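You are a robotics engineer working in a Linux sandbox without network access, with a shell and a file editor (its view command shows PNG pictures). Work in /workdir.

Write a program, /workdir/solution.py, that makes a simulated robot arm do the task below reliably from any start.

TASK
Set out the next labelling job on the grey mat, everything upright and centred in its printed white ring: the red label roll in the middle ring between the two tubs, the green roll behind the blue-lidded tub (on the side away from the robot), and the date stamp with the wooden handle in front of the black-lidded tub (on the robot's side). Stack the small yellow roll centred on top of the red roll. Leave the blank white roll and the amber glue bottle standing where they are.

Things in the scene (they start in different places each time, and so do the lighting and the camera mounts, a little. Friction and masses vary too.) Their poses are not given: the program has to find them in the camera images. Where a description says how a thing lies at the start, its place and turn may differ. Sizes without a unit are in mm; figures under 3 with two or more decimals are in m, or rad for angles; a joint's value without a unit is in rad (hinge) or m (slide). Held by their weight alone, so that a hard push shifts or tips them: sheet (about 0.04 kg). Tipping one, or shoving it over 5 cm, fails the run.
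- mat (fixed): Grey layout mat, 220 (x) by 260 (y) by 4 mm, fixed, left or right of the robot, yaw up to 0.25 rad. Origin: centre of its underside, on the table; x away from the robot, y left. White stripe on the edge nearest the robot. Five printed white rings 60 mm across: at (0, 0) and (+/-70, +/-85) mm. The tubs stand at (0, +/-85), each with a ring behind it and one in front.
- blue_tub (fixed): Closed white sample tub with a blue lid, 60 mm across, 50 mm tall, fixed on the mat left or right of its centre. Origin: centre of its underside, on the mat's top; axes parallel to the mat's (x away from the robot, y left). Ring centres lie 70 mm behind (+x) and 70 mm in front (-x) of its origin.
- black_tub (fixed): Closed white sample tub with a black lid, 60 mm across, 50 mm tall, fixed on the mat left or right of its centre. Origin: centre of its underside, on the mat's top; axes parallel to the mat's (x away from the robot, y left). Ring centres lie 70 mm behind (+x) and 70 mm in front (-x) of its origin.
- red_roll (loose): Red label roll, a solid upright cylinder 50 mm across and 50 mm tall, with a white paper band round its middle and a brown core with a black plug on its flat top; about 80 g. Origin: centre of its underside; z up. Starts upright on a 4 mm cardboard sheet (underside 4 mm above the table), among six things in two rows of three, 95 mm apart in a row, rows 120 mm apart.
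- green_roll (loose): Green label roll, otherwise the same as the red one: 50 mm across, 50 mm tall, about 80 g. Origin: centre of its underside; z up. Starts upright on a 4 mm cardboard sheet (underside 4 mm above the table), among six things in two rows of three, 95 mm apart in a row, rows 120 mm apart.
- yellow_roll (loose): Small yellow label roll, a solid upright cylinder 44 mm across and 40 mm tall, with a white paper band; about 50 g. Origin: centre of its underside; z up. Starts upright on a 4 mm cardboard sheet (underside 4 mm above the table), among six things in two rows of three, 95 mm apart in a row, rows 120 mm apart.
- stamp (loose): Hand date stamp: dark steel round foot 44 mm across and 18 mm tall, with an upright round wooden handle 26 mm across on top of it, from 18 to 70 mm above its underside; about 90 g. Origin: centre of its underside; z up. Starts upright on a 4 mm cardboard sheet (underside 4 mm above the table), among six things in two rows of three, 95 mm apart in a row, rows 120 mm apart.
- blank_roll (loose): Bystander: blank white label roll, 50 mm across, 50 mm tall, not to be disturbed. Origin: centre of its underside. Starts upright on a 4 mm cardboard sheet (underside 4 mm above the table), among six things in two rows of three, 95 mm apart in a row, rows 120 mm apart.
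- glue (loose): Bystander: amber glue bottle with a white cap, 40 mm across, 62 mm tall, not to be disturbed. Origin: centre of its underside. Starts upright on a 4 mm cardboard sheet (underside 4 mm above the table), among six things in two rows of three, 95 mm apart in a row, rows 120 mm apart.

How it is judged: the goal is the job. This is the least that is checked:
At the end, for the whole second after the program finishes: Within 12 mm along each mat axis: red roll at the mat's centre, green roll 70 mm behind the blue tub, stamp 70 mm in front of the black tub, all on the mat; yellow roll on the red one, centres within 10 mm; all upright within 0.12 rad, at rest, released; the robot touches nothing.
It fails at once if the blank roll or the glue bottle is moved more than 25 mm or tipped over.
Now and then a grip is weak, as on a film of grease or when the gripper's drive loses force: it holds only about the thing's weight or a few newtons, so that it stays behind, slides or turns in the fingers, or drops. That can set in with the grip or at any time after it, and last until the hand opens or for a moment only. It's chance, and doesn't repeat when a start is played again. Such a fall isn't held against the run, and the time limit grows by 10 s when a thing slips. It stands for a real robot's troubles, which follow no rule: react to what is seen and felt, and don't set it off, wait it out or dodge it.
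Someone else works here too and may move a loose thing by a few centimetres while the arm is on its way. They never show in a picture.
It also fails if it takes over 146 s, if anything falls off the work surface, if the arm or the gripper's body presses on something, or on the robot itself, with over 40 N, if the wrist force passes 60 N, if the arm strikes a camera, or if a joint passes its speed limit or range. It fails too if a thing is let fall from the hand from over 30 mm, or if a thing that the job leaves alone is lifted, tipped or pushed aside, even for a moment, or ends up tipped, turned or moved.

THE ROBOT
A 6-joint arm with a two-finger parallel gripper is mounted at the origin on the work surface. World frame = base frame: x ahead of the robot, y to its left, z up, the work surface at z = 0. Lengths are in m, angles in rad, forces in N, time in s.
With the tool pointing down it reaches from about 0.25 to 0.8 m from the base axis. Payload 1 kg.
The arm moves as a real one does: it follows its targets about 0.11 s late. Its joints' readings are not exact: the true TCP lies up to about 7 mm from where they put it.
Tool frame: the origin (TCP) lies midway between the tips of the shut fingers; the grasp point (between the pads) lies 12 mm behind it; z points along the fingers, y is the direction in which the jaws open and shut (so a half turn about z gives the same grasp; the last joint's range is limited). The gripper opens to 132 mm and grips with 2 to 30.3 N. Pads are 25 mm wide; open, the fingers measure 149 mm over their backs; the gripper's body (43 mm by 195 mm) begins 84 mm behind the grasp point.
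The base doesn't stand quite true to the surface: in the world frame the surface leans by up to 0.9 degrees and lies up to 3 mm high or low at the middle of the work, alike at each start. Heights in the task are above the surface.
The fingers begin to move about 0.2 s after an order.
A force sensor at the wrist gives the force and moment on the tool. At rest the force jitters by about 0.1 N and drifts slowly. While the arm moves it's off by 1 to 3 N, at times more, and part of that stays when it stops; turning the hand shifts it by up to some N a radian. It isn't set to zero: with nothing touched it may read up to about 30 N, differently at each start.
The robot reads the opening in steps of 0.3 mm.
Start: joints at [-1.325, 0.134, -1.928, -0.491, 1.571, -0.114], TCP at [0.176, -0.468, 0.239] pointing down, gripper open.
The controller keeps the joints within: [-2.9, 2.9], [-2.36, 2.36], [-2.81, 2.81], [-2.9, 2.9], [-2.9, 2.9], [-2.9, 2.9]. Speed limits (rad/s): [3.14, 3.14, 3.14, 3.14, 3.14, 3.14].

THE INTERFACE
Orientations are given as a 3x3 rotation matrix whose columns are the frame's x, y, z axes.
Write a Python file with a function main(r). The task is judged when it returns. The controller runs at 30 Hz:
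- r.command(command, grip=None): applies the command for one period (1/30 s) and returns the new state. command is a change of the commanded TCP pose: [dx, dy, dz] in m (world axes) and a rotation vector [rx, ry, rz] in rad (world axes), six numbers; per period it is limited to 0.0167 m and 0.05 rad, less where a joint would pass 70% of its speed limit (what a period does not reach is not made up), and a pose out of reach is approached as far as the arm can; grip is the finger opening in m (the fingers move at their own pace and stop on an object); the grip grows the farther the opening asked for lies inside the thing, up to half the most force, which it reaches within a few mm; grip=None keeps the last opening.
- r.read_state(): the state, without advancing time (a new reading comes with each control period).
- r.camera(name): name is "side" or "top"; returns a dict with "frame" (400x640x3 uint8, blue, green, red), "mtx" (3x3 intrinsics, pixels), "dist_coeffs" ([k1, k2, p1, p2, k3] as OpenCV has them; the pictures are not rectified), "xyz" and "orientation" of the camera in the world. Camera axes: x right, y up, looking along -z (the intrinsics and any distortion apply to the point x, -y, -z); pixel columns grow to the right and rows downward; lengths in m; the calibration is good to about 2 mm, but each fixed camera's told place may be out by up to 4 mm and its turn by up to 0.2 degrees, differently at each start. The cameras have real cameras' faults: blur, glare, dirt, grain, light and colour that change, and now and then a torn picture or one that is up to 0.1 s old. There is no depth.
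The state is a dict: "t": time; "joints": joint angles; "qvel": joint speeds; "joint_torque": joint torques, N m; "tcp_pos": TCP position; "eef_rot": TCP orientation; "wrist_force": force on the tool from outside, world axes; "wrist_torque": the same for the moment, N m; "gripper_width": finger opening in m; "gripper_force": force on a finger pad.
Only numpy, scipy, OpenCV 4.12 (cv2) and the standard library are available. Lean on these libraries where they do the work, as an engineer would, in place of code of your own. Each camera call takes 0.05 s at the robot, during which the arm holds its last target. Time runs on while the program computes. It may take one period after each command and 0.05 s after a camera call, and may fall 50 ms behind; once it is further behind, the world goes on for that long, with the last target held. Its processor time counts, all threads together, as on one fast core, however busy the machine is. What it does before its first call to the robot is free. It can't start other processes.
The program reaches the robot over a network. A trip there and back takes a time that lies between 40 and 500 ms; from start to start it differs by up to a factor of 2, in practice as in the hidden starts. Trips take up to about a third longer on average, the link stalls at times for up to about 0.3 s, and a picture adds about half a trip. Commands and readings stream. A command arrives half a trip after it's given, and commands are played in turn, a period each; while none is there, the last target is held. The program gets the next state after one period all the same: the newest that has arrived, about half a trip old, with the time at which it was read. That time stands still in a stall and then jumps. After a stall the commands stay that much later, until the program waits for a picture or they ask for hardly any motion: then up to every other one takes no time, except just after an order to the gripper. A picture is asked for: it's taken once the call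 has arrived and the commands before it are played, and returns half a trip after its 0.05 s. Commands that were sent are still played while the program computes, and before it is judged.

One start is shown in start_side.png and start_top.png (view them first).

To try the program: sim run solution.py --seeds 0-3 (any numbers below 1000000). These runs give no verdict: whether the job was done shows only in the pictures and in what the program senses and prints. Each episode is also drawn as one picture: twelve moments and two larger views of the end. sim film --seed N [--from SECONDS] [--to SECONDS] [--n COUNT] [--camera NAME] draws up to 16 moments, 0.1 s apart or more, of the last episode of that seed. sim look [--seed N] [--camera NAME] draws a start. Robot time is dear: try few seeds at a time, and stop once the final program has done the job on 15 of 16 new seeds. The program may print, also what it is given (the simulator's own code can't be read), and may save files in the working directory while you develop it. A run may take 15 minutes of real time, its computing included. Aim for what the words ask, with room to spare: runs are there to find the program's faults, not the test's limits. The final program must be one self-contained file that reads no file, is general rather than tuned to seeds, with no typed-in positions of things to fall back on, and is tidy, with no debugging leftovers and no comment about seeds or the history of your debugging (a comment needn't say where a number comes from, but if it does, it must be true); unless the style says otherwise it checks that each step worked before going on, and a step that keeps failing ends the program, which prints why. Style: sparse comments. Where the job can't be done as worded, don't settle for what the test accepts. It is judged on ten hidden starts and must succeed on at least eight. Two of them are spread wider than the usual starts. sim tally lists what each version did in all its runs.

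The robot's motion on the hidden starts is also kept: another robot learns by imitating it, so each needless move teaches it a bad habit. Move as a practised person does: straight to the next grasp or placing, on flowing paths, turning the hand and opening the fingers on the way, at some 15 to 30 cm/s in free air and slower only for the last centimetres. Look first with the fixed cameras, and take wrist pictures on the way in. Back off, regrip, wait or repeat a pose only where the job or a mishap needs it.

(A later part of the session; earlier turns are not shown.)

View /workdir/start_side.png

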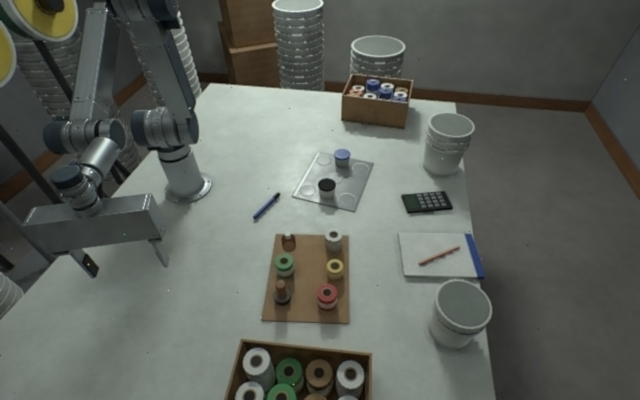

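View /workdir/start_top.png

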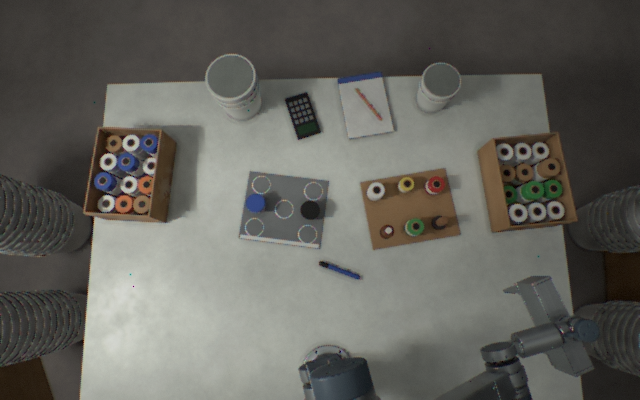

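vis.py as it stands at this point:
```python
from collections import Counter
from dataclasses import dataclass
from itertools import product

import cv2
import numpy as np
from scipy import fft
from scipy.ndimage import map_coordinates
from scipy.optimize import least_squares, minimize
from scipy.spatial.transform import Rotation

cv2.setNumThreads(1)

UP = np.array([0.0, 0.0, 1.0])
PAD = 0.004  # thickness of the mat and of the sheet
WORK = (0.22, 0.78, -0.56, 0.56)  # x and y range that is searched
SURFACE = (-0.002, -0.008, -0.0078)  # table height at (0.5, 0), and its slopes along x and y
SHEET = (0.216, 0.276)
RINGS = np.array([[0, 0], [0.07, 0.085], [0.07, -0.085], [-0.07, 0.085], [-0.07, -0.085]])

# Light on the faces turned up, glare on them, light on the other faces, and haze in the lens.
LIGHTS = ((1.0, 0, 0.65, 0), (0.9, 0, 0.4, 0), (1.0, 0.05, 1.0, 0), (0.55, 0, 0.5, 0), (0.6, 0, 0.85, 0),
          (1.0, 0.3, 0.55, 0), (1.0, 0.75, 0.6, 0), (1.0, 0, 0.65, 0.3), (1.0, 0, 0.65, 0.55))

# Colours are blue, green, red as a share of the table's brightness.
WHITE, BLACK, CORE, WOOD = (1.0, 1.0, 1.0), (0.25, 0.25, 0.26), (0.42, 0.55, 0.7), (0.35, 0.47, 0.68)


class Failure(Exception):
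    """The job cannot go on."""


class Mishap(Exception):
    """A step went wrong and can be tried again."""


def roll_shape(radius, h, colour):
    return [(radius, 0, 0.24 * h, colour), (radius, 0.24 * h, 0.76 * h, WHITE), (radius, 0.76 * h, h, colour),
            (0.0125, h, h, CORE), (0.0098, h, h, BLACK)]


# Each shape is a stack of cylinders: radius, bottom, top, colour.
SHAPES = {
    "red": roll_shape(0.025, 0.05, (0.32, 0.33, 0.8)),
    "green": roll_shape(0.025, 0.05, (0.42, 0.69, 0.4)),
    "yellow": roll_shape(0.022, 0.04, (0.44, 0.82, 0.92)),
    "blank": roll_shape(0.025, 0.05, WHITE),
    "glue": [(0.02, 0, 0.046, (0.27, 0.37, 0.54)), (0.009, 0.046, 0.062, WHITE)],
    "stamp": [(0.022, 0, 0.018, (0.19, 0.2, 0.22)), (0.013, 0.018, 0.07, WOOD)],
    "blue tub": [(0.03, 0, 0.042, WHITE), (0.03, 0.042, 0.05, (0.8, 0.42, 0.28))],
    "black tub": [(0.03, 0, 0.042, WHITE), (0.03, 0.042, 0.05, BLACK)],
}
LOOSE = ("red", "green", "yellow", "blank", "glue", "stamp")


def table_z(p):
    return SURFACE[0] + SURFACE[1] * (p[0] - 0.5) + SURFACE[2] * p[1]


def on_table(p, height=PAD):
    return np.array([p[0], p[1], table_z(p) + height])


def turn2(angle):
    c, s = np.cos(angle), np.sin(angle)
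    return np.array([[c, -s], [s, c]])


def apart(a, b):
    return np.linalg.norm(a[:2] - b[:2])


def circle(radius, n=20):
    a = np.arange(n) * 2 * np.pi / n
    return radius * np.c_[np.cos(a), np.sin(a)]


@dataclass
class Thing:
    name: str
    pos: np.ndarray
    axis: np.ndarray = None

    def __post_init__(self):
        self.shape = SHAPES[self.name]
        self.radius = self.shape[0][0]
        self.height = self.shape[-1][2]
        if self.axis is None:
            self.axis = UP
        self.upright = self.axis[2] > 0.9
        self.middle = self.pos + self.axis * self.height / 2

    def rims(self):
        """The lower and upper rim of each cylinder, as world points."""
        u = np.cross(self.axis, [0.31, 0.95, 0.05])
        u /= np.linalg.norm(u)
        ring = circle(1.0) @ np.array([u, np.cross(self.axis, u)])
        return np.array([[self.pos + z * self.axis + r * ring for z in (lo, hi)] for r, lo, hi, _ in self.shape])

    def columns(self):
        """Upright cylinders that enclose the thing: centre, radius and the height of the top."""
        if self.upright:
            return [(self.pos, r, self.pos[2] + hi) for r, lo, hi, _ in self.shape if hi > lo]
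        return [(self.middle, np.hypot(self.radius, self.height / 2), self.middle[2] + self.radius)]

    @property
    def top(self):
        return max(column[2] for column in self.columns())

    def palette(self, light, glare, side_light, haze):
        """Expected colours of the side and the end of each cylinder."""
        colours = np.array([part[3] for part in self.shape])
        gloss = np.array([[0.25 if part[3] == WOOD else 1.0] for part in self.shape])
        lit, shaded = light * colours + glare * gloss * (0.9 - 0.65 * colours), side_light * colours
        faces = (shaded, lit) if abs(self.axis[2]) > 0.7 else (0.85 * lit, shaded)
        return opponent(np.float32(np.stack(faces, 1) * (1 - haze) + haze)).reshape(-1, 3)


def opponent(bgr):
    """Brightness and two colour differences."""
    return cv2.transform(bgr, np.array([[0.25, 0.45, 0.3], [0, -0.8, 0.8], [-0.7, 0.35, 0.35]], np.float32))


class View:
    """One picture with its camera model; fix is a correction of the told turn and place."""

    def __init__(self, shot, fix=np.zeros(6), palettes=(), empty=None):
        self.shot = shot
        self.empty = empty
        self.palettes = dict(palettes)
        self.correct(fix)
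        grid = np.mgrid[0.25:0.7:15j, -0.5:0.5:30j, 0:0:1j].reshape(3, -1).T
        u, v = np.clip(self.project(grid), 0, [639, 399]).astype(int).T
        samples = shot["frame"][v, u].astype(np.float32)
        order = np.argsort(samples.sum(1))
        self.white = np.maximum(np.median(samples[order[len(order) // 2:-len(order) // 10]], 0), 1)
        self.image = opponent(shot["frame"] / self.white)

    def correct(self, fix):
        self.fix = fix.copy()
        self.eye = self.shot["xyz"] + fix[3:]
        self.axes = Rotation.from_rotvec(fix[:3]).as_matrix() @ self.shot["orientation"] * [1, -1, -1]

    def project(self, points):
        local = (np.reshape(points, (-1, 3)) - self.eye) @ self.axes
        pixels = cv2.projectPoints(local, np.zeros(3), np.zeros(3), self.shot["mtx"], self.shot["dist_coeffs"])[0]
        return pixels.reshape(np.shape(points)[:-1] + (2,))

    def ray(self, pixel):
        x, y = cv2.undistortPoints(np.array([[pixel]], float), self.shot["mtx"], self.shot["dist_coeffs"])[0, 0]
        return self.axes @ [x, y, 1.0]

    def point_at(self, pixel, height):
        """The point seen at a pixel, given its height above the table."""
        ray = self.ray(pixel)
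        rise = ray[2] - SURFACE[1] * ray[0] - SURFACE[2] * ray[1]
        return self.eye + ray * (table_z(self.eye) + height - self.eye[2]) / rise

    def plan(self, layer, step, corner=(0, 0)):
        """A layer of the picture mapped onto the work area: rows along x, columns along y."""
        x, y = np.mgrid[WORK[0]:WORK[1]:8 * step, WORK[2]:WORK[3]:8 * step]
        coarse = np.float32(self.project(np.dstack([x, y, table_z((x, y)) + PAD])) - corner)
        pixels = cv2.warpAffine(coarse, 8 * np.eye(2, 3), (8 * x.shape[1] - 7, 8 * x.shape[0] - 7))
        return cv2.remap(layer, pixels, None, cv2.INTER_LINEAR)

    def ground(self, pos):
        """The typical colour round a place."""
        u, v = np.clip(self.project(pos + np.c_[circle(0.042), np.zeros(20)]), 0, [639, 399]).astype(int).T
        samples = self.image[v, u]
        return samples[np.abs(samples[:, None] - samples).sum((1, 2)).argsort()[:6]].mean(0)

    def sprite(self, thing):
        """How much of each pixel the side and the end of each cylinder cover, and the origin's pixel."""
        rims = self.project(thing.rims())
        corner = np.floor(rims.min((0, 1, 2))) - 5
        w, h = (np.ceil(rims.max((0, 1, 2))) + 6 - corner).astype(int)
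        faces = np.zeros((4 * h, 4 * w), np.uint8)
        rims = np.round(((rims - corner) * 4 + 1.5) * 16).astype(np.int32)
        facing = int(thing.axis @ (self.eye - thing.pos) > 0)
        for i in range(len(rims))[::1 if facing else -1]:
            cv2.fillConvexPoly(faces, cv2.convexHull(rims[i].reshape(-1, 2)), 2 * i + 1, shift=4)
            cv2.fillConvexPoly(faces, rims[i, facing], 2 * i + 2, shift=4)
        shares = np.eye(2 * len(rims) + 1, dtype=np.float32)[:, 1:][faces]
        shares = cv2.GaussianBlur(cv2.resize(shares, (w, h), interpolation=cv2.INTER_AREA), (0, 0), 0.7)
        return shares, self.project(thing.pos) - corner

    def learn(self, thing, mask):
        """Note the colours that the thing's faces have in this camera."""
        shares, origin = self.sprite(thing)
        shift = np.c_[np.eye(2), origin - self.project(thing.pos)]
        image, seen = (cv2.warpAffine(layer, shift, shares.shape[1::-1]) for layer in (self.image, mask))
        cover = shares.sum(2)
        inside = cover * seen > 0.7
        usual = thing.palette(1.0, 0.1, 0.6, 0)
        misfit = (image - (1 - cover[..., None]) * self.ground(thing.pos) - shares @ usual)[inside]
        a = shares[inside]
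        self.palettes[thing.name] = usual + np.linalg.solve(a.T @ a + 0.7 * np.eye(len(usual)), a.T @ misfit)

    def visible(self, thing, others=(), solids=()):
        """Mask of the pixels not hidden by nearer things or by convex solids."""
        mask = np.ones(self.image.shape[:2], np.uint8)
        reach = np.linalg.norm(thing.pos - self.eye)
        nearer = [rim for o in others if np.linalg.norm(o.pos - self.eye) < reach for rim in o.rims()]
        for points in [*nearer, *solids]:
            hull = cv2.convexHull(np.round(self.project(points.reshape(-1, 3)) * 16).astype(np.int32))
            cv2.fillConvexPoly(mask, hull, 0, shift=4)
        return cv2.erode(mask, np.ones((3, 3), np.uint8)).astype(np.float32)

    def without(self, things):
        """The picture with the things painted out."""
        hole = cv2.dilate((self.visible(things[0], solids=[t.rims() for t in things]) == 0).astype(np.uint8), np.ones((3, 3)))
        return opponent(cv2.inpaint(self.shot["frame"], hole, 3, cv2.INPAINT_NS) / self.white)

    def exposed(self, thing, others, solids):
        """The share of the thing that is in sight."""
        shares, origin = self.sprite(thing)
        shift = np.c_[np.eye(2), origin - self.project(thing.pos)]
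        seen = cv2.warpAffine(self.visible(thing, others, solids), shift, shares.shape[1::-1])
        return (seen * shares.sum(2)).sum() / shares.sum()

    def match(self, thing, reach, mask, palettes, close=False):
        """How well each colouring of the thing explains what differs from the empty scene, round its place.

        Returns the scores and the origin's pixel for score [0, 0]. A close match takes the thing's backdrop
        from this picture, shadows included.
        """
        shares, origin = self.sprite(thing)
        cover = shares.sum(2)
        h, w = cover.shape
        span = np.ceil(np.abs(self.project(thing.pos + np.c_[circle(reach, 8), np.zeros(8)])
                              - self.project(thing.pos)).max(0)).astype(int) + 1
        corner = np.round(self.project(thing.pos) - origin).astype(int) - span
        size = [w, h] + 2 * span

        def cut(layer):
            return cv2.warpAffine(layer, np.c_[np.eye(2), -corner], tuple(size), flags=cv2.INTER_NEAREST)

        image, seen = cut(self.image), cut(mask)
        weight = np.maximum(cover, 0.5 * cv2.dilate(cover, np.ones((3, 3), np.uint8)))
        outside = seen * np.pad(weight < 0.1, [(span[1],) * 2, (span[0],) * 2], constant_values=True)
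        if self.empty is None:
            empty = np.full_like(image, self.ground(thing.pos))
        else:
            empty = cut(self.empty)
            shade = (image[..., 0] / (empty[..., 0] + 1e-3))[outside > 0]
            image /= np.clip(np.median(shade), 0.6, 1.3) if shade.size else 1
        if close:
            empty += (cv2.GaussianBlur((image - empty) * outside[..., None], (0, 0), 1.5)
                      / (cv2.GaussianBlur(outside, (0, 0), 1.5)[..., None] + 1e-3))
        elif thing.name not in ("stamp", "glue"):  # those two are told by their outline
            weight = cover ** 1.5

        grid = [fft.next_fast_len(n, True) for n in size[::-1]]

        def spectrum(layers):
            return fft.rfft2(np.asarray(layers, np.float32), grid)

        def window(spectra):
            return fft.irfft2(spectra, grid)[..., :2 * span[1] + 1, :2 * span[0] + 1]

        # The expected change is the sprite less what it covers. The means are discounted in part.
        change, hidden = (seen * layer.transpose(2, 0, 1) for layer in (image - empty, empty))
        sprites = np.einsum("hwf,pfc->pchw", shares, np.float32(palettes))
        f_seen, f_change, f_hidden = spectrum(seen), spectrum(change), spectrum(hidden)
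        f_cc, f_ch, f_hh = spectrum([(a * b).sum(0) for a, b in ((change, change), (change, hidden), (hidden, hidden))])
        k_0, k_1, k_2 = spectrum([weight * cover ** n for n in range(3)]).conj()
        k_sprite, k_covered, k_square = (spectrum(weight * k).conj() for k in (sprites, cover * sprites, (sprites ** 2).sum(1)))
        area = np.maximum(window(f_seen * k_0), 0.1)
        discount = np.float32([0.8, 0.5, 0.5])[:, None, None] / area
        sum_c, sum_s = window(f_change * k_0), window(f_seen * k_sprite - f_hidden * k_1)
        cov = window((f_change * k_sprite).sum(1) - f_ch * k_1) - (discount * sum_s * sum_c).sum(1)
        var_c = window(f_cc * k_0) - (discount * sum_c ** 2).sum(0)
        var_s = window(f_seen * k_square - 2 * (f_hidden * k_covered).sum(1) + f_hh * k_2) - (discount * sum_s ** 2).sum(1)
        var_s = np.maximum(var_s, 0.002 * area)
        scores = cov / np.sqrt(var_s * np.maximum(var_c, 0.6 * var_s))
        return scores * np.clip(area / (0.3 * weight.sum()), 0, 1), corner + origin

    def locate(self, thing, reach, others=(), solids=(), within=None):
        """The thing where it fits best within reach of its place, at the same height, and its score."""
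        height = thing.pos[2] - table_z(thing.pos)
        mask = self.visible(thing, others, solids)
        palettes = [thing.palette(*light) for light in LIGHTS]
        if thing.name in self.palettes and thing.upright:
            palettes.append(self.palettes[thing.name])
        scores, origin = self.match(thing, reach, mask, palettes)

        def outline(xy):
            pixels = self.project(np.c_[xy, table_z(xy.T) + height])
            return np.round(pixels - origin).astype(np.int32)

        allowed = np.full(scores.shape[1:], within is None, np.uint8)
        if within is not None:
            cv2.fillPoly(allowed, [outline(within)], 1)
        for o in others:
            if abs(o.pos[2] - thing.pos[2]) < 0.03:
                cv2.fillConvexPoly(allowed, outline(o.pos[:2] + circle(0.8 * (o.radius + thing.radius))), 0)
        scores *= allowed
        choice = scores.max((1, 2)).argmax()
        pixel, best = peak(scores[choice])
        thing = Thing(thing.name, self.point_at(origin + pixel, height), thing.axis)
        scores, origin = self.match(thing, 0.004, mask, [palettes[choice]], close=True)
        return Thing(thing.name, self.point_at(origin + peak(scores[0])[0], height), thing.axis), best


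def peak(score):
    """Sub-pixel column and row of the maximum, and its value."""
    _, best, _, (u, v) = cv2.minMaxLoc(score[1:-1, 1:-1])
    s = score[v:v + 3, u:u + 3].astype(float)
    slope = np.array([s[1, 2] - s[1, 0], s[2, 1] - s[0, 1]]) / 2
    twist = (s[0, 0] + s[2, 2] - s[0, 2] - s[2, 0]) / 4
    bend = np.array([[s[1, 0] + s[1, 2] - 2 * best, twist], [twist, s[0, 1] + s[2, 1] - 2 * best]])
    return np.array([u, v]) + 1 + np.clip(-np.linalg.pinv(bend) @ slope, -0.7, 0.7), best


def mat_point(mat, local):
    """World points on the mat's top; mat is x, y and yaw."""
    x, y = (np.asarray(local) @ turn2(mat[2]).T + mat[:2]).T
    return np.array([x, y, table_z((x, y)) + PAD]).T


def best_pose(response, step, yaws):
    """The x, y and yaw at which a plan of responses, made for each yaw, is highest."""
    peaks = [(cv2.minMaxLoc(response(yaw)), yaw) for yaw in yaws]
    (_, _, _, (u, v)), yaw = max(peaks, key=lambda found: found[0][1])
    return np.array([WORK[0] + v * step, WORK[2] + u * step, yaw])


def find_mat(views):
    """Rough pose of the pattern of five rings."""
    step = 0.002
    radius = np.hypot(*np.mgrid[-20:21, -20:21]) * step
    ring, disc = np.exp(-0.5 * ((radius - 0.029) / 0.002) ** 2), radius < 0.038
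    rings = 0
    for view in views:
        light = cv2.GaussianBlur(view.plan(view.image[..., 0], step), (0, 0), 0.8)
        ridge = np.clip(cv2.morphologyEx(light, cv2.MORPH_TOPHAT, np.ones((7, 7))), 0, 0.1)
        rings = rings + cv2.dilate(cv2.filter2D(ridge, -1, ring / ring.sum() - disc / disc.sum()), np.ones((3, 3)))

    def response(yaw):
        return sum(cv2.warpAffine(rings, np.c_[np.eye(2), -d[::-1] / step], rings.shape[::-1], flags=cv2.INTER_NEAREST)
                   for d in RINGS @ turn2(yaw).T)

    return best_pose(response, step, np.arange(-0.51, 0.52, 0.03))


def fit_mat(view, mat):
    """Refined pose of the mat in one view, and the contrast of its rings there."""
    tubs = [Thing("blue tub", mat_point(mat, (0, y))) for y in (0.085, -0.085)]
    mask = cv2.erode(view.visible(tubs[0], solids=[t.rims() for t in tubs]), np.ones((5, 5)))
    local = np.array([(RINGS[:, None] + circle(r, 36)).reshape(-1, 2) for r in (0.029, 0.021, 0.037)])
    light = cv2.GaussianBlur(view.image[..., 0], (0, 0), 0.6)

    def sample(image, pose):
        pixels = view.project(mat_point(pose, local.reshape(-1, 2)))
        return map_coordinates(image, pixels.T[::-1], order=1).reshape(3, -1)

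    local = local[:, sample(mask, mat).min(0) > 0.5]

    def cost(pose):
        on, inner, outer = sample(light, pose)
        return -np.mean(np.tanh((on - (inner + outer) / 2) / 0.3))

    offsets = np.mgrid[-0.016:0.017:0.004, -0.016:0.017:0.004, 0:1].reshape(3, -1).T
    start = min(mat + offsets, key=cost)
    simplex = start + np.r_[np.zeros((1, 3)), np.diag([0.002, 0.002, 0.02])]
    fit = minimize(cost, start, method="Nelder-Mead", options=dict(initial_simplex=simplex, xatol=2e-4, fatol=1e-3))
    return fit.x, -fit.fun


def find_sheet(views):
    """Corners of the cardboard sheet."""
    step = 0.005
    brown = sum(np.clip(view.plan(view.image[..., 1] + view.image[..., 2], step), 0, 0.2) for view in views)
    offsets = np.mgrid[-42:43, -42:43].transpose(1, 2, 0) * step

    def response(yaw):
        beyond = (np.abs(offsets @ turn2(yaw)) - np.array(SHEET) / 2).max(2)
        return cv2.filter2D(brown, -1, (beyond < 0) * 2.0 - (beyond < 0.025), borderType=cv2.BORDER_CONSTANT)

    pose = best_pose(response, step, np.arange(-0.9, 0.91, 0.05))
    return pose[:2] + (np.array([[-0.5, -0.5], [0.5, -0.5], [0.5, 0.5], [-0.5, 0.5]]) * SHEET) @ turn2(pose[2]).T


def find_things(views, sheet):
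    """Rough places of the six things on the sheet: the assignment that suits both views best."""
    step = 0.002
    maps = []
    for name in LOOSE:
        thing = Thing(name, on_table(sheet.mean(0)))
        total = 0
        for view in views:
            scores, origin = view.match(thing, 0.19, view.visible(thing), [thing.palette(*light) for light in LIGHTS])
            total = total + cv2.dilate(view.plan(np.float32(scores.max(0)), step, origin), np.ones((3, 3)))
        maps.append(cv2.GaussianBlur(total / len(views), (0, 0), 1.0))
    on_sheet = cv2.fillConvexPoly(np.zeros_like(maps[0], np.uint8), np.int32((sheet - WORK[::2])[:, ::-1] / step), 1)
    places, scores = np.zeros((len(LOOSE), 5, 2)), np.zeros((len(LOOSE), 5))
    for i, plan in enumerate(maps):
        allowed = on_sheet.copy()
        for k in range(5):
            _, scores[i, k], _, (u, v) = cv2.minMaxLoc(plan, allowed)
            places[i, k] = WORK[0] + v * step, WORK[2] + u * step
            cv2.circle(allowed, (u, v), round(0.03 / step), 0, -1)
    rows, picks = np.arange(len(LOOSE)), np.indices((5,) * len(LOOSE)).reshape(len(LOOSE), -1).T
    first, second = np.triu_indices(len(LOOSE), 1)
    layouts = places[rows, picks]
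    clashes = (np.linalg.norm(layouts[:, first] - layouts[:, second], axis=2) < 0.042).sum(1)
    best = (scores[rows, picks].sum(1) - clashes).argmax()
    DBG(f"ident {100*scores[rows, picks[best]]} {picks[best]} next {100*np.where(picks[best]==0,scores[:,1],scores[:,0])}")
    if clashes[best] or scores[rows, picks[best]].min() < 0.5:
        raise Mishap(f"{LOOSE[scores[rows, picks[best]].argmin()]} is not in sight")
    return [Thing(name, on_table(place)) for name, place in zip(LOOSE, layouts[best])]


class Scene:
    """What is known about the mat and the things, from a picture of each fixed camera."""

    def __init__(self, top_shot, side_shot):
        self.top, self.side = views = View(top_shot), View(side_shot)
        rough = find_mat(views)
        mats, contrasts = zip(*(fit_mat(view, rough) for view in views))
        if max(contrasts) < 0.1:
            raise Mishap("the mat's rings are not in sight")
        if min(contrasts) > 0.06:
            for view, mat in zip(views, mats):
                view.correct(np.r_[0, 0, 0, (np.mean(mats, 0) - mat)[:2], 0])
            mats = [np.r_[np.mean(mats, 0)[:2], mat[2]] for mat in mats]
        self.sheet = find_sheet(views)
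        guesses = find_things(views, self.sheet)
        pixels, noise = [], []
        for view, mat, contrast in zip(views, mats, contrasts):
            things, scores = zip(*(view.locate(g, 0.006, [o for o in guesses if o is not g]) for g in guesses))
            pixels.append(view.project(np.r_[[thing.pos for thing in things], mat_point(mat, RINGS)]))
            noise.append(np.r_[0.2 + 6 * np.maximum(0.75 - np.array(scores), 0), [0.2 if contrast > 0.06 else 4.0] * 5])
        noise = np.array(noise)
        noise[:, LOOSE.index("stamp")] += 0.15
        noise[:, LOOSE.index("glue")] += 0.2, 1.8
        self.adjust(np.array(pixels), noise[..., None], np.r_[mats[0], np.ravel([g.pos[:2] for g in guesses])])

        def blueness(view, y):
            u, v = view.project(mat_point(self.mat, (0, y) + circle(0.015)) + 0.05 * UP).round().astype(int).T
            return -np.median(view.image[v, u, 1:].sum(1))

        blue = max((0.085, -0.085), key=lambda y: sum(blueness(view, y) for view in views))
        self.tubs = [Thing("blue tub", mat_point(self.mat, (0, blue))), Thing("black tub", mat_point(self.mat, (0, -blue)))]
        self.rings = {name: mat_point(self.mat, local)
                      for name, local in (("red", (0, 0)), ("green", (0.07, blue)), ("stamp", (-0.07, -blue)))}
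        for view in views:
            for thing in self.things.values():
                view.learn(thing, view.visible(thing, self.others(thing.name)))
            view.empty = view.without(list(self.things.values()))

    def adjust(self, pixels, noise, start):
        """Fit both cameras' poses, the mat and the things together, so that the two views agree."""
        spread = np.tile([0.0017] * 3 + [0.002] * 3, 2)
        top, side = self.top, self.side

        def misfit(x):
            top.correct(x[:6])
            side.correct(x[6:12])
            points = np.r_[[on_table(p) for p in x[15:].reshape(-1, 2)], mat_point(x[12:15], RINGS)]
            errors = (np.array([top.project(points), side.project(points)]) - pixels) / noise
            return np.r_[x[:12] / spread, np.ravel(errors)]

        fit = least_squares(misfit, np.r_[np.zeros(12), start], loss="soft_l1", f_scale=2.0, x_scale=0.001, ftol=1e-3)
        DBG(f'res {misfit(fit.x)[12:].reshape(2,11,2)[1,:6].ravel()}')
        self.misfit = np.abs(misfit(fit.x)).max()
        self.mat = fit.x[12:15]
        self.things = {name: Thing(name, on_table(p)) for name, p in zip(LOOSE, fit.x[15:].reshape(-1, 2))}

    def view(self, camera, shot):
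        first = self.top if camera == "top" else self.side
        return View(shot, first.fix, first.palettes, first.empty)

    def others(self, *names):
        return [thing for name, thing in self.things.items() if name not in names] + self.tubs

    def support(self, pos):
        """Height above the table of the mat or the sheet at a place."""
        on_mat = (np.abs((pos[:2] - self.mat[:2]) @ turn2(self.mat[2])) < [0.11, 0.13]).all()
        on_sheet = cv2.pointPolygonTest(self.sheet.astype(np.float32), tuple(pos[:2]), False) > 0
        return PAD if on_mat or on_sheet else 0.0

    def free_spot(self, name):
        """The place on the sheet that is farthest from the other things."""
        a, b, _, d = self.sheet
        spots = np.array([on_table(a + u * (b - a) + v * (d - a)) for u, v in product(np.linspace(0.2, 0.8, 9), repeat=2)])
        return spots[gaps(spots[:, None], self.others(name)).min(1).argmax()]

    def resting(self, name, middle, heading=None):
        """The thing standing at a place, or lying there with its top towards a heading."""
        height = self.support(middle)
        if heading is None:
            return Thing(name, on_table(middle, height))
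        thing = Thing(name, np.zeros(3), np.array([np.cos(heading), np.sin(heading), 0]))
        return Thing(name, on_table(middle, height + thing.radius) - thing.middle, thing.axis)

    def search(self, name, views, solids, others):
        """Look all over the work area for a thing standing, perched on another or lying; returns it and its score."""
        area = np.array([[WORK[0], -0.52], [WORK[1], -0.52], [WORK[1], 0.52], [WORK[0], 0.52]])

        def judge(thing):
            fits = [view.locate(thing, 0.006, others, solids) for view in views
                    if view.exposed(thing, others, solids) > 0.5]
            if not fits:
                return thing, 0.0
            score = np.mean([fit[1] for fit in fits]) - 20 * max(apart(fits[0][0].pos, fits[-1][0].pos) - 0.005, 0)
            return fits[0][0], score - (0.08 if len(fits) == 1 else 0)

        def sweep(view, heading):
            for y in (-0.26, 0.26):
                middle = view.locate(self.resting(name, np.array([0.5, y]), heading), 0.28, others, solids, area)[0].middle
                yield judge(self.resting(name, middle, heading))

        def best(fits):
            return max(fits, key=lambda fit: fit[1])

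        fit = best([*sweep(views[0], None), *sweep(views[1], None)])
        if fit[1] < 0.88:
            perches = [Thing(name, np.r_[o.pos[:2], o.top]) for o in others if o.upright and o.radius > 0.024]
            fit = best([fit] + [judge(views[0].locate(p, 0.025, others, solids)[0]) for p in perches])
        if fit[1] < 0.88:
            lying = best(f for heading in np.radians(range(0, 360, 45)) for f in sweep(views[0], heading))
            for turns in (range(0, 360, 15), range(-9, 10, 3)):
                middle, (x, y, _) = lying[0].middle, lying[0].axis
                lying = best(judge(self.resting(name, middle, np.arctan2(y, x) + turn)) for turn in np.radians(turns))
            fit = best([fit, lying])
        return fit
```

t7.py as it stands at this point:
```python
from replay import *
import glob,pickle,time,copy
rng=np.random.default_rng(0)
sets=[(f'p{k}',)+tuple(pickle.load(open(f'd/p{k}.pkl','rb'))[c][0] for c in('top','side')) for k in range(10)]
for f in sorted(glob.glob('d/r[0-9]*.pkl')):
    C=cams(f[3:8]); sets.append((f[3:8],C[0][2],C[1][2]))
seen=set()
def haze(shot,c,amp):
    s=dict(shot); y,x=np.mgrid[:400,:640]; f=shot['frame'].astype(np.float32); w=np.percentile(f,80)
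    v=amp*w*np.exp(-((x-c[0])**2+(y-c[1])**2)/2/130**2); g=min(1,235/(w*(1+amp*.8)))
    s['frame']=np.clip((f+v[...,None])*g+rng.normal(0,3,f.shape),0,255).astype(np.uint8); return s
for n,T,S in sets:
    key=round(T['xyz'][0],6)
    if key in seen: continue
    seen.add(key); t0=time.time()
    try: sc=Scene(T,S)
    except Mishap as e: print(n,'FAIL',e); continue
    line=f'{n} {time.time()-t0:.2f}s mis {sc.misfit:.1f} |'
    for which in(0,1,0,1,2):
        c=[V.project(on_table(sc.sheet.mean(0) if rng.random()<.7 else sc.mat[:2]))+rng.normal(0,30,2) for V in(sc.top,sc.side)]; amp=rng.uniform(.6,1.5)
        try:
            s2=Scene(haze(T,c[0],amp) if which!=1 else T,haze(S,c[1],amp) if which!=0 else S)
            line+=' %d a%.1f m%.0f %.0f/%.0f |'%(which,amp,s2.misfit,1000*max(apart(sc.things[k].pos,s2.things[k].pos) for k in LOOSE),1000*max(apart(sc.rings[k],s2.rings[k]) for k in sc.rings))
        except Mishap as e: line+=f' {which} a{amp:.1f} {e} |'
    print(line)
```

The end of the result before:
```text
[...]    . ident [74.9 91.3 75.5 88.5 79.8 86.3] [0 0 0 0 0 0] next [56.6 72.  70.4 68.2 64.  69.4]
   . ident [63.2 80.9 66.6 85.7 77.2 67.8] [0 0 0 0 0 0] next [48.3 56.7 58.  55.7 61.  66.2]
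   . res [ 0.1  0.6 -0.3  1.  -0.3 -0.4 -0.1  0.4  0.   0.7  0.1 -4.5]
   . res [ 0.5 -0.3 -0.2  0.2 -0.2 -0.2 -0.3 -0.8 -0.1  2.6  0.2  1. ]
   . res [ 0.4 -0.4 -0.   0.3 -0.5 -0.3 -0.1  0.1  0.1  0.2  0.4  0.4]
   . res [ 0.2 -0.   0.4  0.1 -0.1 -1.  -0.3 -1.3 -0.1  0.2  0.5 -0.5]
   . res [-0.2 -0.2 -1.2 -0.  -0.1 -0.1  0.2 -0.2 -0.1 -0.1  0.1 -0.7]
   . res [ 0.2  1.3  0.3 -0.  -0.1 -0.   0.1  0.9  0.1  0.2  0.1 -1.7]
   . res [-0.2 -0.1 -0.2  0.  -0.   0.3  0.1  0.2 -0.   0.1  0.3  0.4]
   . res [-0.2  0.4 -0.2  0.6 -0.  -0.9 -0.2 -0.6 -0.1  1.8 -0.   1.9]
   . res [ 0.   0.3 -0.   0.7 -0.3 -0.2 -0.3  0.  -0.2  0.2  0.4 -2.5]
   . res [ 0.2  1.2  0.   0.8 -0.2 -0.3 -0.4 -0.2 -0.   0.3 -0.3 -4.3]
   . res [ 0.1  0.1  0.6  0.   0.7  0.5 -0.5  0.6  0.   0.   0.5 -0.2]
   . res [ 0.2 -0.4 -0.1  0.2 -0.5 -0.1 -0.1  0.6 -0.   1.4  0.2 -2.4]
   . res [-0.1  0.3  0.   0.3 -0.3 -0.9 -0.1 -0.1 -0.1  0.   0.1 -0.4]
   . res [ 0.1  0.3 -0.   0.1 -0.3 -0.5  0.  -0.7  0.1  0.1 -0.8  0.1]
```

```bash
cd /workdir; python3 - <<'E'
s=open('vis.py').read()
s=s.replace('''noise[:, LOOSE.index("stamp")] += 0.15''','''noise[:, LOOSE.index("stamp")] += 0.1, 0.7''')
s=s.replace('''            cv2.circle(allowed, (u, v), round(0.03 / step), 0, -1)
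''','''            cv2.circle(allowed, (u, v), round(0.03 / step), 0, -1)
            if LOOSE[i] in ROLLS:
                scores[i, k] -= 0.3 * np.mean([hue_error(view, LOOSE[i], places[i, k], sheet) for view in views])
''')
s=s.replace('''def find_things(''','''def hue_error(view, name, place, sheet):
    """How far the colour of a roll's top is from its own, with the cardboard as the measure of saturation."""
    def hue(xy, height):
        u, v = np.clip(view.project(np.c_[xy, table_z(xy.T) + height]), 0, [639, 399]).round().astype(int).T
        return np.median(view.image[v, u, 1:], 0)

    thing = Thing(name, on_table(place))
    ring = place + circle(0.045)
    ring = [p for p in ring if cv2.pointPolygonTest(np.float32(sheet), tuple(p), False) > 0] or ring
    card = hue(np.array(ring), PAD)
    top = hue(place + circle(0.017), PAD + thing.height) * CARD_HUE / max(np.linalg.norm(card), 0.04)
    return np.linalg.norm(top - thing.palette(1.0, 0.1, 0.6, 0)[1, 1:])


def find_things(''')
s=s.replace('LOOSE = ("red", "green", "yellow", "blank", "glue", "stamp")','ROLLS = ("red", "green", "yellow", "blank")\nLOOSE = ROLLS + ("glue", "stamp")')
s=s.replace("\n\n\nclass Failure","\nCARD_HUE = 0.22  # strength of the cardboard's colour\n\n\nclass Failure")
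s=s.replace("scores[rows, picks[best]].min() < 0.5","scores[rows, picks[best]].min() < 0.42")
s=s.replace("    return np.linalg.norm(top - thing","    DBG(f'hue {name} {view.eye[2]>1} {100*top} {100*thing.palette(1.0, 0.1, 0.6, 0)[1, 1:]} {np.linalg.norm(card):.2f}')\n    return np.linalg.norm(top - thing")
open('vis.py','w').write(s)
s=open('t7.py').read()
s=s.replace("        except Mishap as e: line","""            line+=''.join(k+'!' for k in LOOSE if apart(sc.things[k].pos,s2.things[k].pos)>.01)
        except Mishap as e: line""").replace("(0,1,0,1,2)","(0,1,0,1,2,2)")
open('t7.py','w').write(s)
E
V=1 python3 t7.py > d/t7.txt; grep -v "^   \." d/t7.txt; grep "^   \. ident" d/t7.txt | awk 'NR%7==1 || NR%7==0';  grep "^   \. hue" d/t7.txt | awk 'NR%280<=40 && (NR%10==1|| NR%10==2)' | head -56
```

```text
p0 0.61s mis 2.0 | 0 a1.1 m2 1/0 | 1 a0.8 m2 0/0 | 0 a1.1 m2 1/0 | 1 a1.0 m1 1/0 | 2 a0.9 m1 1/0 | 2 a1.0 m1 1/0 |
p1 0.72s mis 2.6 | 0 a1.4 m3 2/0 | 1 a1.0 m1 1/0 | 0 a0.8 m3 2/0 | 1 a0.7 m1 0/0 | 2 a1.3 m1 156/1 |yellow! 2 a1.2 m1 2/1 |
p2 0.68s mis 0.9 | 0 a0.7 m1 0/0 | 1 a0.9 m1 1/0 | 0 a0.9 m1 0/0 | 1 a1.2 m1 1/0 | 2 a1.3 m1 1/0 | 2 a1.5 m1 1/0 |
p3 0.54s mis 1.4 | 0 a0.6 m1 1/0 | 1 a1.2 m1 1/0 | 0 a0.9 m1 1/0 | 1 a0.7 m2 0/0 | 2 a1.3 m1 1/0 | 2 a1.3 m1 1/0 |
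p4 0.63s mis 2.2 | 0 a0.9 m2 1/0 | 1 a1.2 m2 1/0 | 0 a1.4 m2 1/0 | 1 a1.0 m2 2/0 | 2 a0.9 m2 1/1 | 2 a0.9 m2 2/0 |
p5 0.57s mis 1.2 | 0 a0.6 m1 1/0 | 1 a1.4 m1 0/0 | 0 a1.1 m1 3/0 | 1 a1.2 m1 0/0 | 2 a0.6 m1 1/0 | 2 a0.7 m1 2/0 |
p6 0.66s mis 0.9 | 0 a0.9 m1 1/1 | 1 a1.1 m1 1/0 | 0 a1.4 m1 1/1 | 1 a0.7 m1 1/0 | 2 a1.3 m1 2/1 | 2 a1.3 m1 1/0 |
p7 0.57s mis 1.8 | 0 a1.3 m2 1/0 | 1 a1.5 m1 2/0 | 0 a0.9 m2 2/0 | 1 a0.7 m1 1/0 | 2 a1.3 m1 1/1 | 2 a0.7 m1 2/0 |
p8 0.55s mis 1.2 | 0 a1.3 m1 1/0 | 1 a0.6 m1 1/0 | 0 a1.2 m1 2/0 | 1 a0.7 m1 0/0 | 2 a1.3 m1 1/0 | 2 a1.1 m0 2/0 |
p9 0.62s mis 1.9 | 0 a1.4 m2 2/0 | 1 a1.4 m2 1/1 | 0 a0.8 m2 1/0 | 1 a1.3 m2 1/1 | 2 a1.3 m1 2/1 | 2 a1.3 m2 1/1 |
24248 0.52s mis 2.8 | 0 a0.8 m3 1/0 | 1 a0.8 m3 0/0 | 0 a0.6 m2 2/0 | 1 a1.1 m2 1/2 | 2 a0.7 m2 2/1 | 2 a1.1 m2 3/1 |
61352 0.55s mis 1.4 | 0 a1.4 m1 2/0 | 1 a1.1 m1 0/0 | 0 a1.0 m1 1/0 | 1 a1.1 m1 0/0 | 2 a1.2 m1 1/0 | 2 a1.0 m1 1/0 |
84885 0.63s mis 1.4 | 0 a1.3 m1 2/0 | 1 a1.4 m1 2/1 | 0 a0.9 m1 1/0 | 1 a1.4 m1 1/1 | 2 a0.8 m1 2/0 | 2 a0.7 m1 1/0 |
98853 0.69s mis 1.0 | 0 a1.1 m1 2/0 | 1 a0.7 m1 1/0 | 0 a0.9 m1 2/0 | 1 a1.0 m1 1/0 | 2 a0.9 m1 2/0 | 2 a1.2 m1 1/0 |
   . ident [79.9 85.3 78.7 84.6 83.1 74.5] [0 0 0 0 0 0] next [46.2 56.9 61.7 70.7 64.5 65. ]
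   . ident [78.4 81.8 73.8 83.  79.3 72.6] [0 0 0 0 0 0] next [35.5 50.7 53.4 60.3 60.3 57.2]
   . ident [82.1 88.5 84.7 91.8 78.6 91.7] [0 0 0 0 0 0] next [51.7 65.3 64.5 66.  70.4 59.1]
   . ident [54.2 74.2 50.7 75.6 68.8 82.5] [0 0 0 0 0 0] next [32.7 56.9 36.9 48.7 64.6 57.3]
   . ident [67.8 85.5 84.2 88.5 86.4 86.8] [0 0 0 0 0 0] next [57.8 66.  65.3 73.7 65.8 64.3]
   . ident [54.5 66.1 72.  83.6 79.8 72.9] [0 0 0 0 0 0] next [40.6 50.4 52.7 54.7 46.7 51.2]
   . ident [81.3 82.8 77.8 87.4 86.7 87.5] [0 0 0 0 0 0] next [50.6 57.3 58.8 71.1 71.8 65.1]
   . ident [74.3 71.9 49.  77.1 84.1 85.5] [0 0 0 0 0 0] next [39.7 39.5 35.1 48.8 67.3 57.5]
   . ident [76.7 81.2 78.6 84.  87.1 83.3] [0 0 0 0 0 0] next [57.2 62.5 65.8 73.9 68.5 63.4]
   . ident [67.3 75.5 72.3 82.2 79.7 77.5] [0 0 0 0 0 0] next [34.5 49.6 53.1 59.7 58.3 49.7]
   . ident [82.8 86.7 78.  80.7 79.1 83.3] [0 0 0 0 0 0] next [55.5 61.5 67.8 64.4 70.6 68.3]
   . ident [71.4 73.2 54.3 71.  72.8 76.7] [0 0 2 0 0 0] next [40.9 50.5 58.6 60.1 63.2 59.4]
   . ident [67.  83.3 75.4 86.1 86.8 88.2] [0 0 0 0 0 0] next [51.3 58.9 60.9 67.8 63.2 61.9]
   . ident [53.5 62.5 61.5 74.6 79.3 78.7] [0 0 0 0 0 0] next [31.8 46.3 42.  59.4 54.1 49. ]
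   . ident [78.4 84.5 77.8 87.7 79.3 85.5] [0 0 0 0 0 0] next [56.4 61.6 61.1 72.5 65.4 63.6]
   . ident [75.4 81.6 72.4 84.3 77.3 80.5] [0 0 0 0 0 0] next [36.1 43.4 52.8 63.4 54.6 56.4]
   . ident [79.7 83.3 71.3 82.2 83.8 82.2] [0 0 0 0 0 0] next [54.8 62.1 63.6 70.9 68.  57. ]
   . ident [78.3 78.1 62.7 75.3 81.4 80.1] [0 0 0 0 0 0] next [28.4 38.2 42.7 51.8 53.5 45.6]
   . ident [64.9 87.4 81.4 89.5 76.3 74.4] [0 0 0 0 0 0] next [50.1 59.  64.4 61.9 62.9 63.2]
   . ident [60.8 70.1 47.  68.5 70.1 74.9] [0 0 1 0 0 0] next [46.3 51.6 48.6 48.  57.9 59.9]
   . ident [79.7 85.9 69.9 85.4 85.2 72.1] [0 0 0 0 0 0] next [48.4 60.3 62.5 70.2 63.3 60.5]
   . ident [62.9 75.3 52.5 74.5 73.6 62.2] [0 0 0 0 0 0] next [29.7 42.1 44.3 49.1 48.3 49.9]
   . ident [67.6 87.  82.4 87.2 79.8 83.7] [0 0 0 0 0 0] next [49.8 63.2 68.4 74.7 64.9 58.1]
   . ident [47.9 67.  62.2 74.4 78.1 79.9] [0 0 0 0 0 0] next [31.2 43.2 46.5 43.6 65.2 53. ]
   . ident [81.3 81.4 81.4 88.5 89.6 85.8] [0 0 0 0 0 0] next [51.9 61.9 65.2 68.  64.9 67.2]
   . ident [64.1 70.1 61.8 77.6 85.3 75.2] [0 0 0 0 0 0] next [40.  43.6 47.1 48.4 59.6 56.8]
   . ident [73.8 90.2 73.5 86.6 79.8 86.3] [0 0 0 0 0 0] next [47.6 63.4 63.1 61.6 64.  69.4]
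   . ident [60.6 73.1 73.1 80.9 71.  70. ] [0 0 0 0 0 0] next [28.  42.4 54.6 46.6 48.3 65. ]
   . hue red True [38.5 18.8] [35.2 16. ] 0.22
   . hue red False [36.3 20. ] [35.2 16. ] 0.15
   . hue green True [-20.7  10.5] [-21.7   8.2] 0.21
   . hue green False [-14.6  11.5] [-21.7   8.2] 0.14
   . hue yellow True [ 3.3 32.8] [ 7.5 28.1] 0.23
   . hue yellow False [10.9 24.3] [ 7.5 28.1] 0.21
   . hue blank True [0.8 2.3] [-0.  0.] 0.22
   . hue blank False [9.9 9.1] [-0.  0.] 0.12
   . hue red True [38.2 16.8] [35.2 16. ] 0.25
   . hue red False [16.5  7.4] [35.2 16. ] 0.19
   . hue green True [-19.6   8. ] [-21.7   8.2] 0.21
   . hue green False [-8.5  8.6] [-21.7   8.2] 0.14
   . hue yellow True [ 5.7 34.8] [ 7.5 28.1] 0.21
   . hue yellow False [10.6 23.9] [ 7.5 28.1] 0.15
   . hue blank True [ 0.3 -0.8] [-0.  0.] 0.23
   . hue blank False [4.3 1.7] [-0.  0.] 0.15
   . hue red True [40.4 19.4] [35.2 16. ] 0.19
   . hue red False [25.4 13.7] [35.2 16. ] 0.17
   . hue green True [-24.6  10. ] [-21.7   8.2] 0.16
   . hue green False [-15.1  11.1] [-21.7   8.2] 0.13
   . hue yellow True [ 8.5 36.5] [ 7.5 28.1] 0.18
   . hue yellow False [11.8 29.2] [ 7.5 28.1] 0.15
   . hue blank True [0.9 3.9] [-0.  0.] 0.17
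   . hue blank False [2.3 4.5] [-0.  0.] 0.13
   . hue red True [46.2 21.6] [35.2 16. ] 0.18
   . hue red False [35.1 16.9] [35.2 16. ] 0.18
   . hue green True [-26.7  12. ] [-21.7   8.2] 0.19
   . hue green False [-19.3   9.2] [-21.7   8.2] 0.13
   . hue yellow True [12.1 35.1] [ 7.5 28.1] 0.20
   . hue yellow False [11.8 21.9] [ 7.5 28.1] 0.17
   . hue blank True [-1.3 -1.8] [-0.  0.] 0.19
   . hue blank False [ 4.1 -0.2] [-0.  0.] 0.15
   . hue red True [41.6 21.2] [35.2 16. ] 0.17
   . hue red False [37.9 23.2] [35.2 16. ] 0.14
   . hue green True [-22.  11.] [-21.7   8.2] 0.17
   . hue green False [-11.2  11.7] [-21.7   8.2] 0.14
   . hue yellow True [ 7.1 36.2] [ 7.5 28.1] 0.14
   . hue yellow False [ 8.5 29. ] [ 7.5 28.1] 0.14
   . hue blank True [-4.   0.5] [-0.  0.] 0.17
   . hue blank False [-0.9 -0. ] [-0.  0.] 0.14
   . hue red True [37.7 18.4] [35.2 16. ] 0.20
   . hue red False [32.2 17. ] [35.2 16. ] 0.16
   . hue green True [-25.1   6.6] [-21.7   8.2] 0.19
   . hue green False [-11.7   9.6] [-21.7   8.2] 0.14
   . hue yellow True [ 9.3 28.4] [ 7.5 28.1] 0.17
   . hue yellow False [ 8.3 20.2] [ 7.5 28.1] 0.19
   . hue blank True [3.9 4.1] [-0.  0.] 0.18
   . hue blank False [4.5 3.4] [-0.  0.] 0.16
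   . hue red True [40.8 20.3] [35.2 16. ] 0.17
   . hue red False [32.5 17.4] [35.2 16. ] 0.13
   . hue green True [-24.1   8.9] [-21.7   8.2] 0.17
   . hue green False [-19.4  10.9] [-21.7   8.2] 0.13
   . hue yellow True [10.2 37.6] [ 7.5 28.1] 0.15
   . hue yellow False [ 9.3 26.3] [ 7.5 28.1] 0.12
   . hue blank True [2.2 7.1] [-0.  0.] 0.18
   . hue blank False [ 5.7 11.2] [-0.  0.] 0.11
```

```bash
cd /workdir; sed -i 's/^    places, scores = np.zeros((len(LOOSE), 5, 2))/    on_sheet = cv2.erode(on_sheet, np.ones((9, 9)))\n&/' vis.py; cp vis.py visA.py;  V=1 python3 t7.py > d/t7.txt; grep -v "^   \." d/t7.txt | grep -E '!|sight'; cat > t8.py <<'E'
import re,numpy as np
A=[];B=[]
for l in open('d/t7.txt'):
    if 'ident' in l:
        g=re.findall(r'\[(.*?)\]',l); A.append(np.fromstring(g[0],sep=' ')); B.append(np.fromstring(g[2],sep=' '))
A=np.array(A);M=A-np.array(B); print(A.min(0),'margin',M.min(0).round(),np.percentile(M,10,0).round(),M[::7].min(0).round())
E
python3 t8.py
python3 - <<'E'
s=open('vis.py').read()
s=s.replace("        guesses = find_things(views, self.sheet)\n","""        for view in views:
            view.empty = opponent(cv2.medianBlur(view.shot["frame"], 41) / view.white)
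        guesses = find_things(views, self.sheet)
""")
open('vis.py','w').write(s)
E
V=1 python3 t7.py > d/t7.txt; grep -v "^   \." d/t7.txt ; python3 t8.py
```

```text
p1 0.64s mis 2.6 | 0 a1.4 m3 2/0 | 1 a1.0 m1 1/0 | 0 a0.8 m3 2/0 | 1 a0.7 m1 0/0 | 2 a1.3 m1 156/1 |yellow! 2 a1.2 m1 2/1 |
[47.9 62.5 44.  68.5 68.8 62.2] margin [ 8. 13. -4.  6.  4.  3.] [16. 20.  7. 19. 11. 12.] [14. 20.  7. 16.  8. 10.]
p0 0.68s mis 1.2 | 0 a1.1 m4 25/0 |stamp! 1 a0.8 m1 0/0 | 0 a1.1 m1 3/0 | 1 a1.0 m1 0/0 | 2 a0.9 m1 2/0 | 2 a1.0 m3 26/0 |stamp!
p1 0.67s mis 1.0 | 0 a1.4 m1 2/0 | 1 a1.0 m1 1/0 | 0 a0.8 m1 2/0 | 1 a0.7 m1 1/0 | 2 a1.3 m1 145/1 |yellow! 2 a1.2 m1 2/1 |
p2 0.74s mis 1.0 | 0 a0.7 m1 0/0 | 1 a0.9 m1 2/0 | 0 a0.9 m1 0/0 | 1 a1.2 m1 1/0 | 2 a1.3 m1 1/0 | 2 a1.5 m1 1/0 |
p3 0.57s mis 1.3 | 0 a0.6 m1 0/0 | 1 a1.2 m1 0/0 | 0 a0.9 m1 1/0 | 1 a0.7 m1 0/0 | 2 a1.3 m1 2/0 | 2 a1.3 m2 1/0 |
p4 0.60s mis 1.9 | 0 a0.9 m2 1/0 | 1 a1.2 m2 1/0 | 0 a1.4 m2 0/0 | 1 a1.0 m2 1/0 | 2 a0.9 m2 1/0 | 2 a0.9 m2 1/0 |
p5 0.58s mis 1.0 | 0 a0.6 m1 195/0 |glue! 1 a1.4 m2 195/0 |yellow!glue! 0 a1.1 m1 195/0 |glue! 1 a1.2 m1 196/0 |glue! 2 a0.6 m1 196/0 |glue! 2 a0.7 m2 195/0 |glue!
p6 0.79s mis 0.9 | 0 a0.9 m1 1/1 | 1 a1.1 m1 1/0 | 0 a1.4 m1 1/1 | 1 a0.7 m1 0/0 | 2 a1.3 m1 1/1 | 2 a1.3 m1 1/1 |
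p7 0.70s mis 1.2 | 0 a1.3 m1 1/0 | 1 a1.5 m1 1/1 | 0 a0.9 m1 1/0 | 1 a0.7 m1 1/0 | 2 a1.3 m1 2/1 | 2 a0.7 m1 1/0 |
p8 0.60s mis 1.1 | 0 a1.3 m1 259/0 |stamp! 1 a0.6 m1 0/0 | 0 a1.2 m1 1/0 | 1 a0.7 m2 260/1 |yellow!stamp! 2 a1.3 m1 259/0 |stamp! 2 a1.1 m1 261/0 |yellow!stamp!
p9 0.67s mis 1.9 | 0 a1.4 m2 116/1 |glue! 1 a1.4 m4 135/1 |yellow!glue! 0 a0.8 m2 116/1 |glue! 1 a1.3 m2 2/2 | 2 a1.3 m2 146/1 |yellow!glue! 2 a1.3 m3 143/1 |yellow!glue!
24248 0.65s mis 2.8 | 0 a0.8 m3 1/0 | 1 a0.8 m2 182/1 |stamp! 0 a0.6 m3 141/0 |yellow! 1 a1.1 m2 139/2 |yellow! 2 a0.7 m2 141/1 |yellow! 2 a1.1 m2 141/1 |yellow!
61352 0.61s mis 1.0 | 0 a1.4 m1 2/0 | 1 a1.1 m2 1/1 | 0 a1.0 m1 1/0 | 1 a1.1 m1 0/0 | 2 a1.2 m1 2/1 | 2 a1.0 m3 4/1 |
84885 0.73s mis 1.4 | 0 a1.3 m1 2/0 | 1 a1.4 m1 3/1 | 0 a0.9 m2 1/0 | 1 a1.4 m1 1/0 | 2 a0.8 m2 1/1 | 2 a0.7 m2 1/1 |
98853 0.67s mis 1.0 | 0 a1.1 m1 2/1 | 1 a0.7 m1 0/0 | 0 a0.9 m1 2/0 | 1 a1.0 m1 0/0 | 2 a0.9 m1 2/0 | 2 a1.2 m1 1/0 |
[46.9 52.1 44.  63.2 69.9 63. ] margin [  5.   9. -13.   6.  -4.  -6.] [11. 16. -1. 15.  4. -1.] [ 9. 13. -2.  9.  0. -6.]
```

```bash
cd /workdir; cp visA.py vis.py; rm visA.py; sed -i 's/^    DBG(f"ident .*/&\n    DBG(globals().update(ID=(layouts,scores[rows, picks].sum(1) - clashes)))/' vis.py; cat > t9.py <<'E'
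exec(open('t7.py').read().split("for n,T,S in sets")[0])
tiles=[]
for n,T,S in sets:
    key=round(T['xyz'][0],6)
    if key in seen: continue
    seen.add(key); sc=Scene(T,S); lay,tot=ID; b=tot.argmax(); diff=np.linalg.norm(lay-lay[b],axis=2); out=[]
    j=np.where(diff.max(1)>.02,tot,-9).argmax(); i=diff[j].argmax()
    print(n,' '.join('%s %.2f'%(LOOSE[k],tot[b]-np.where(diff[:,k]>.02,tot,-9).max()) for k in range(6)),LOOSE[i],diff[j]*1000)
    tiles.append(np.vstack([tile(V,Thing(LOOSE[i],on_table(lay[j,i])),(),()) for V in(sc.top,sc.side)]))
cv2.imwrite('d/z.png',np.vstack([np.hstack(tiles[:7]),np.hstack(tiles[7:14])]))
E
python3 t9.py
```

View /workdir/d/z.png

```text
Traceback (most recent call last):
  File "/workdir/t9.py", line 6, in <module>
    seen.add(key); sc=Scene(T,S); lay,tot=ID; b=tot.argmax(); diff=np.linalg.norm(lay-lay[b],axis=2); out=[]
                                          ^^
NameError: name 'ID' is not defined. Did you mean: 'id'?
```

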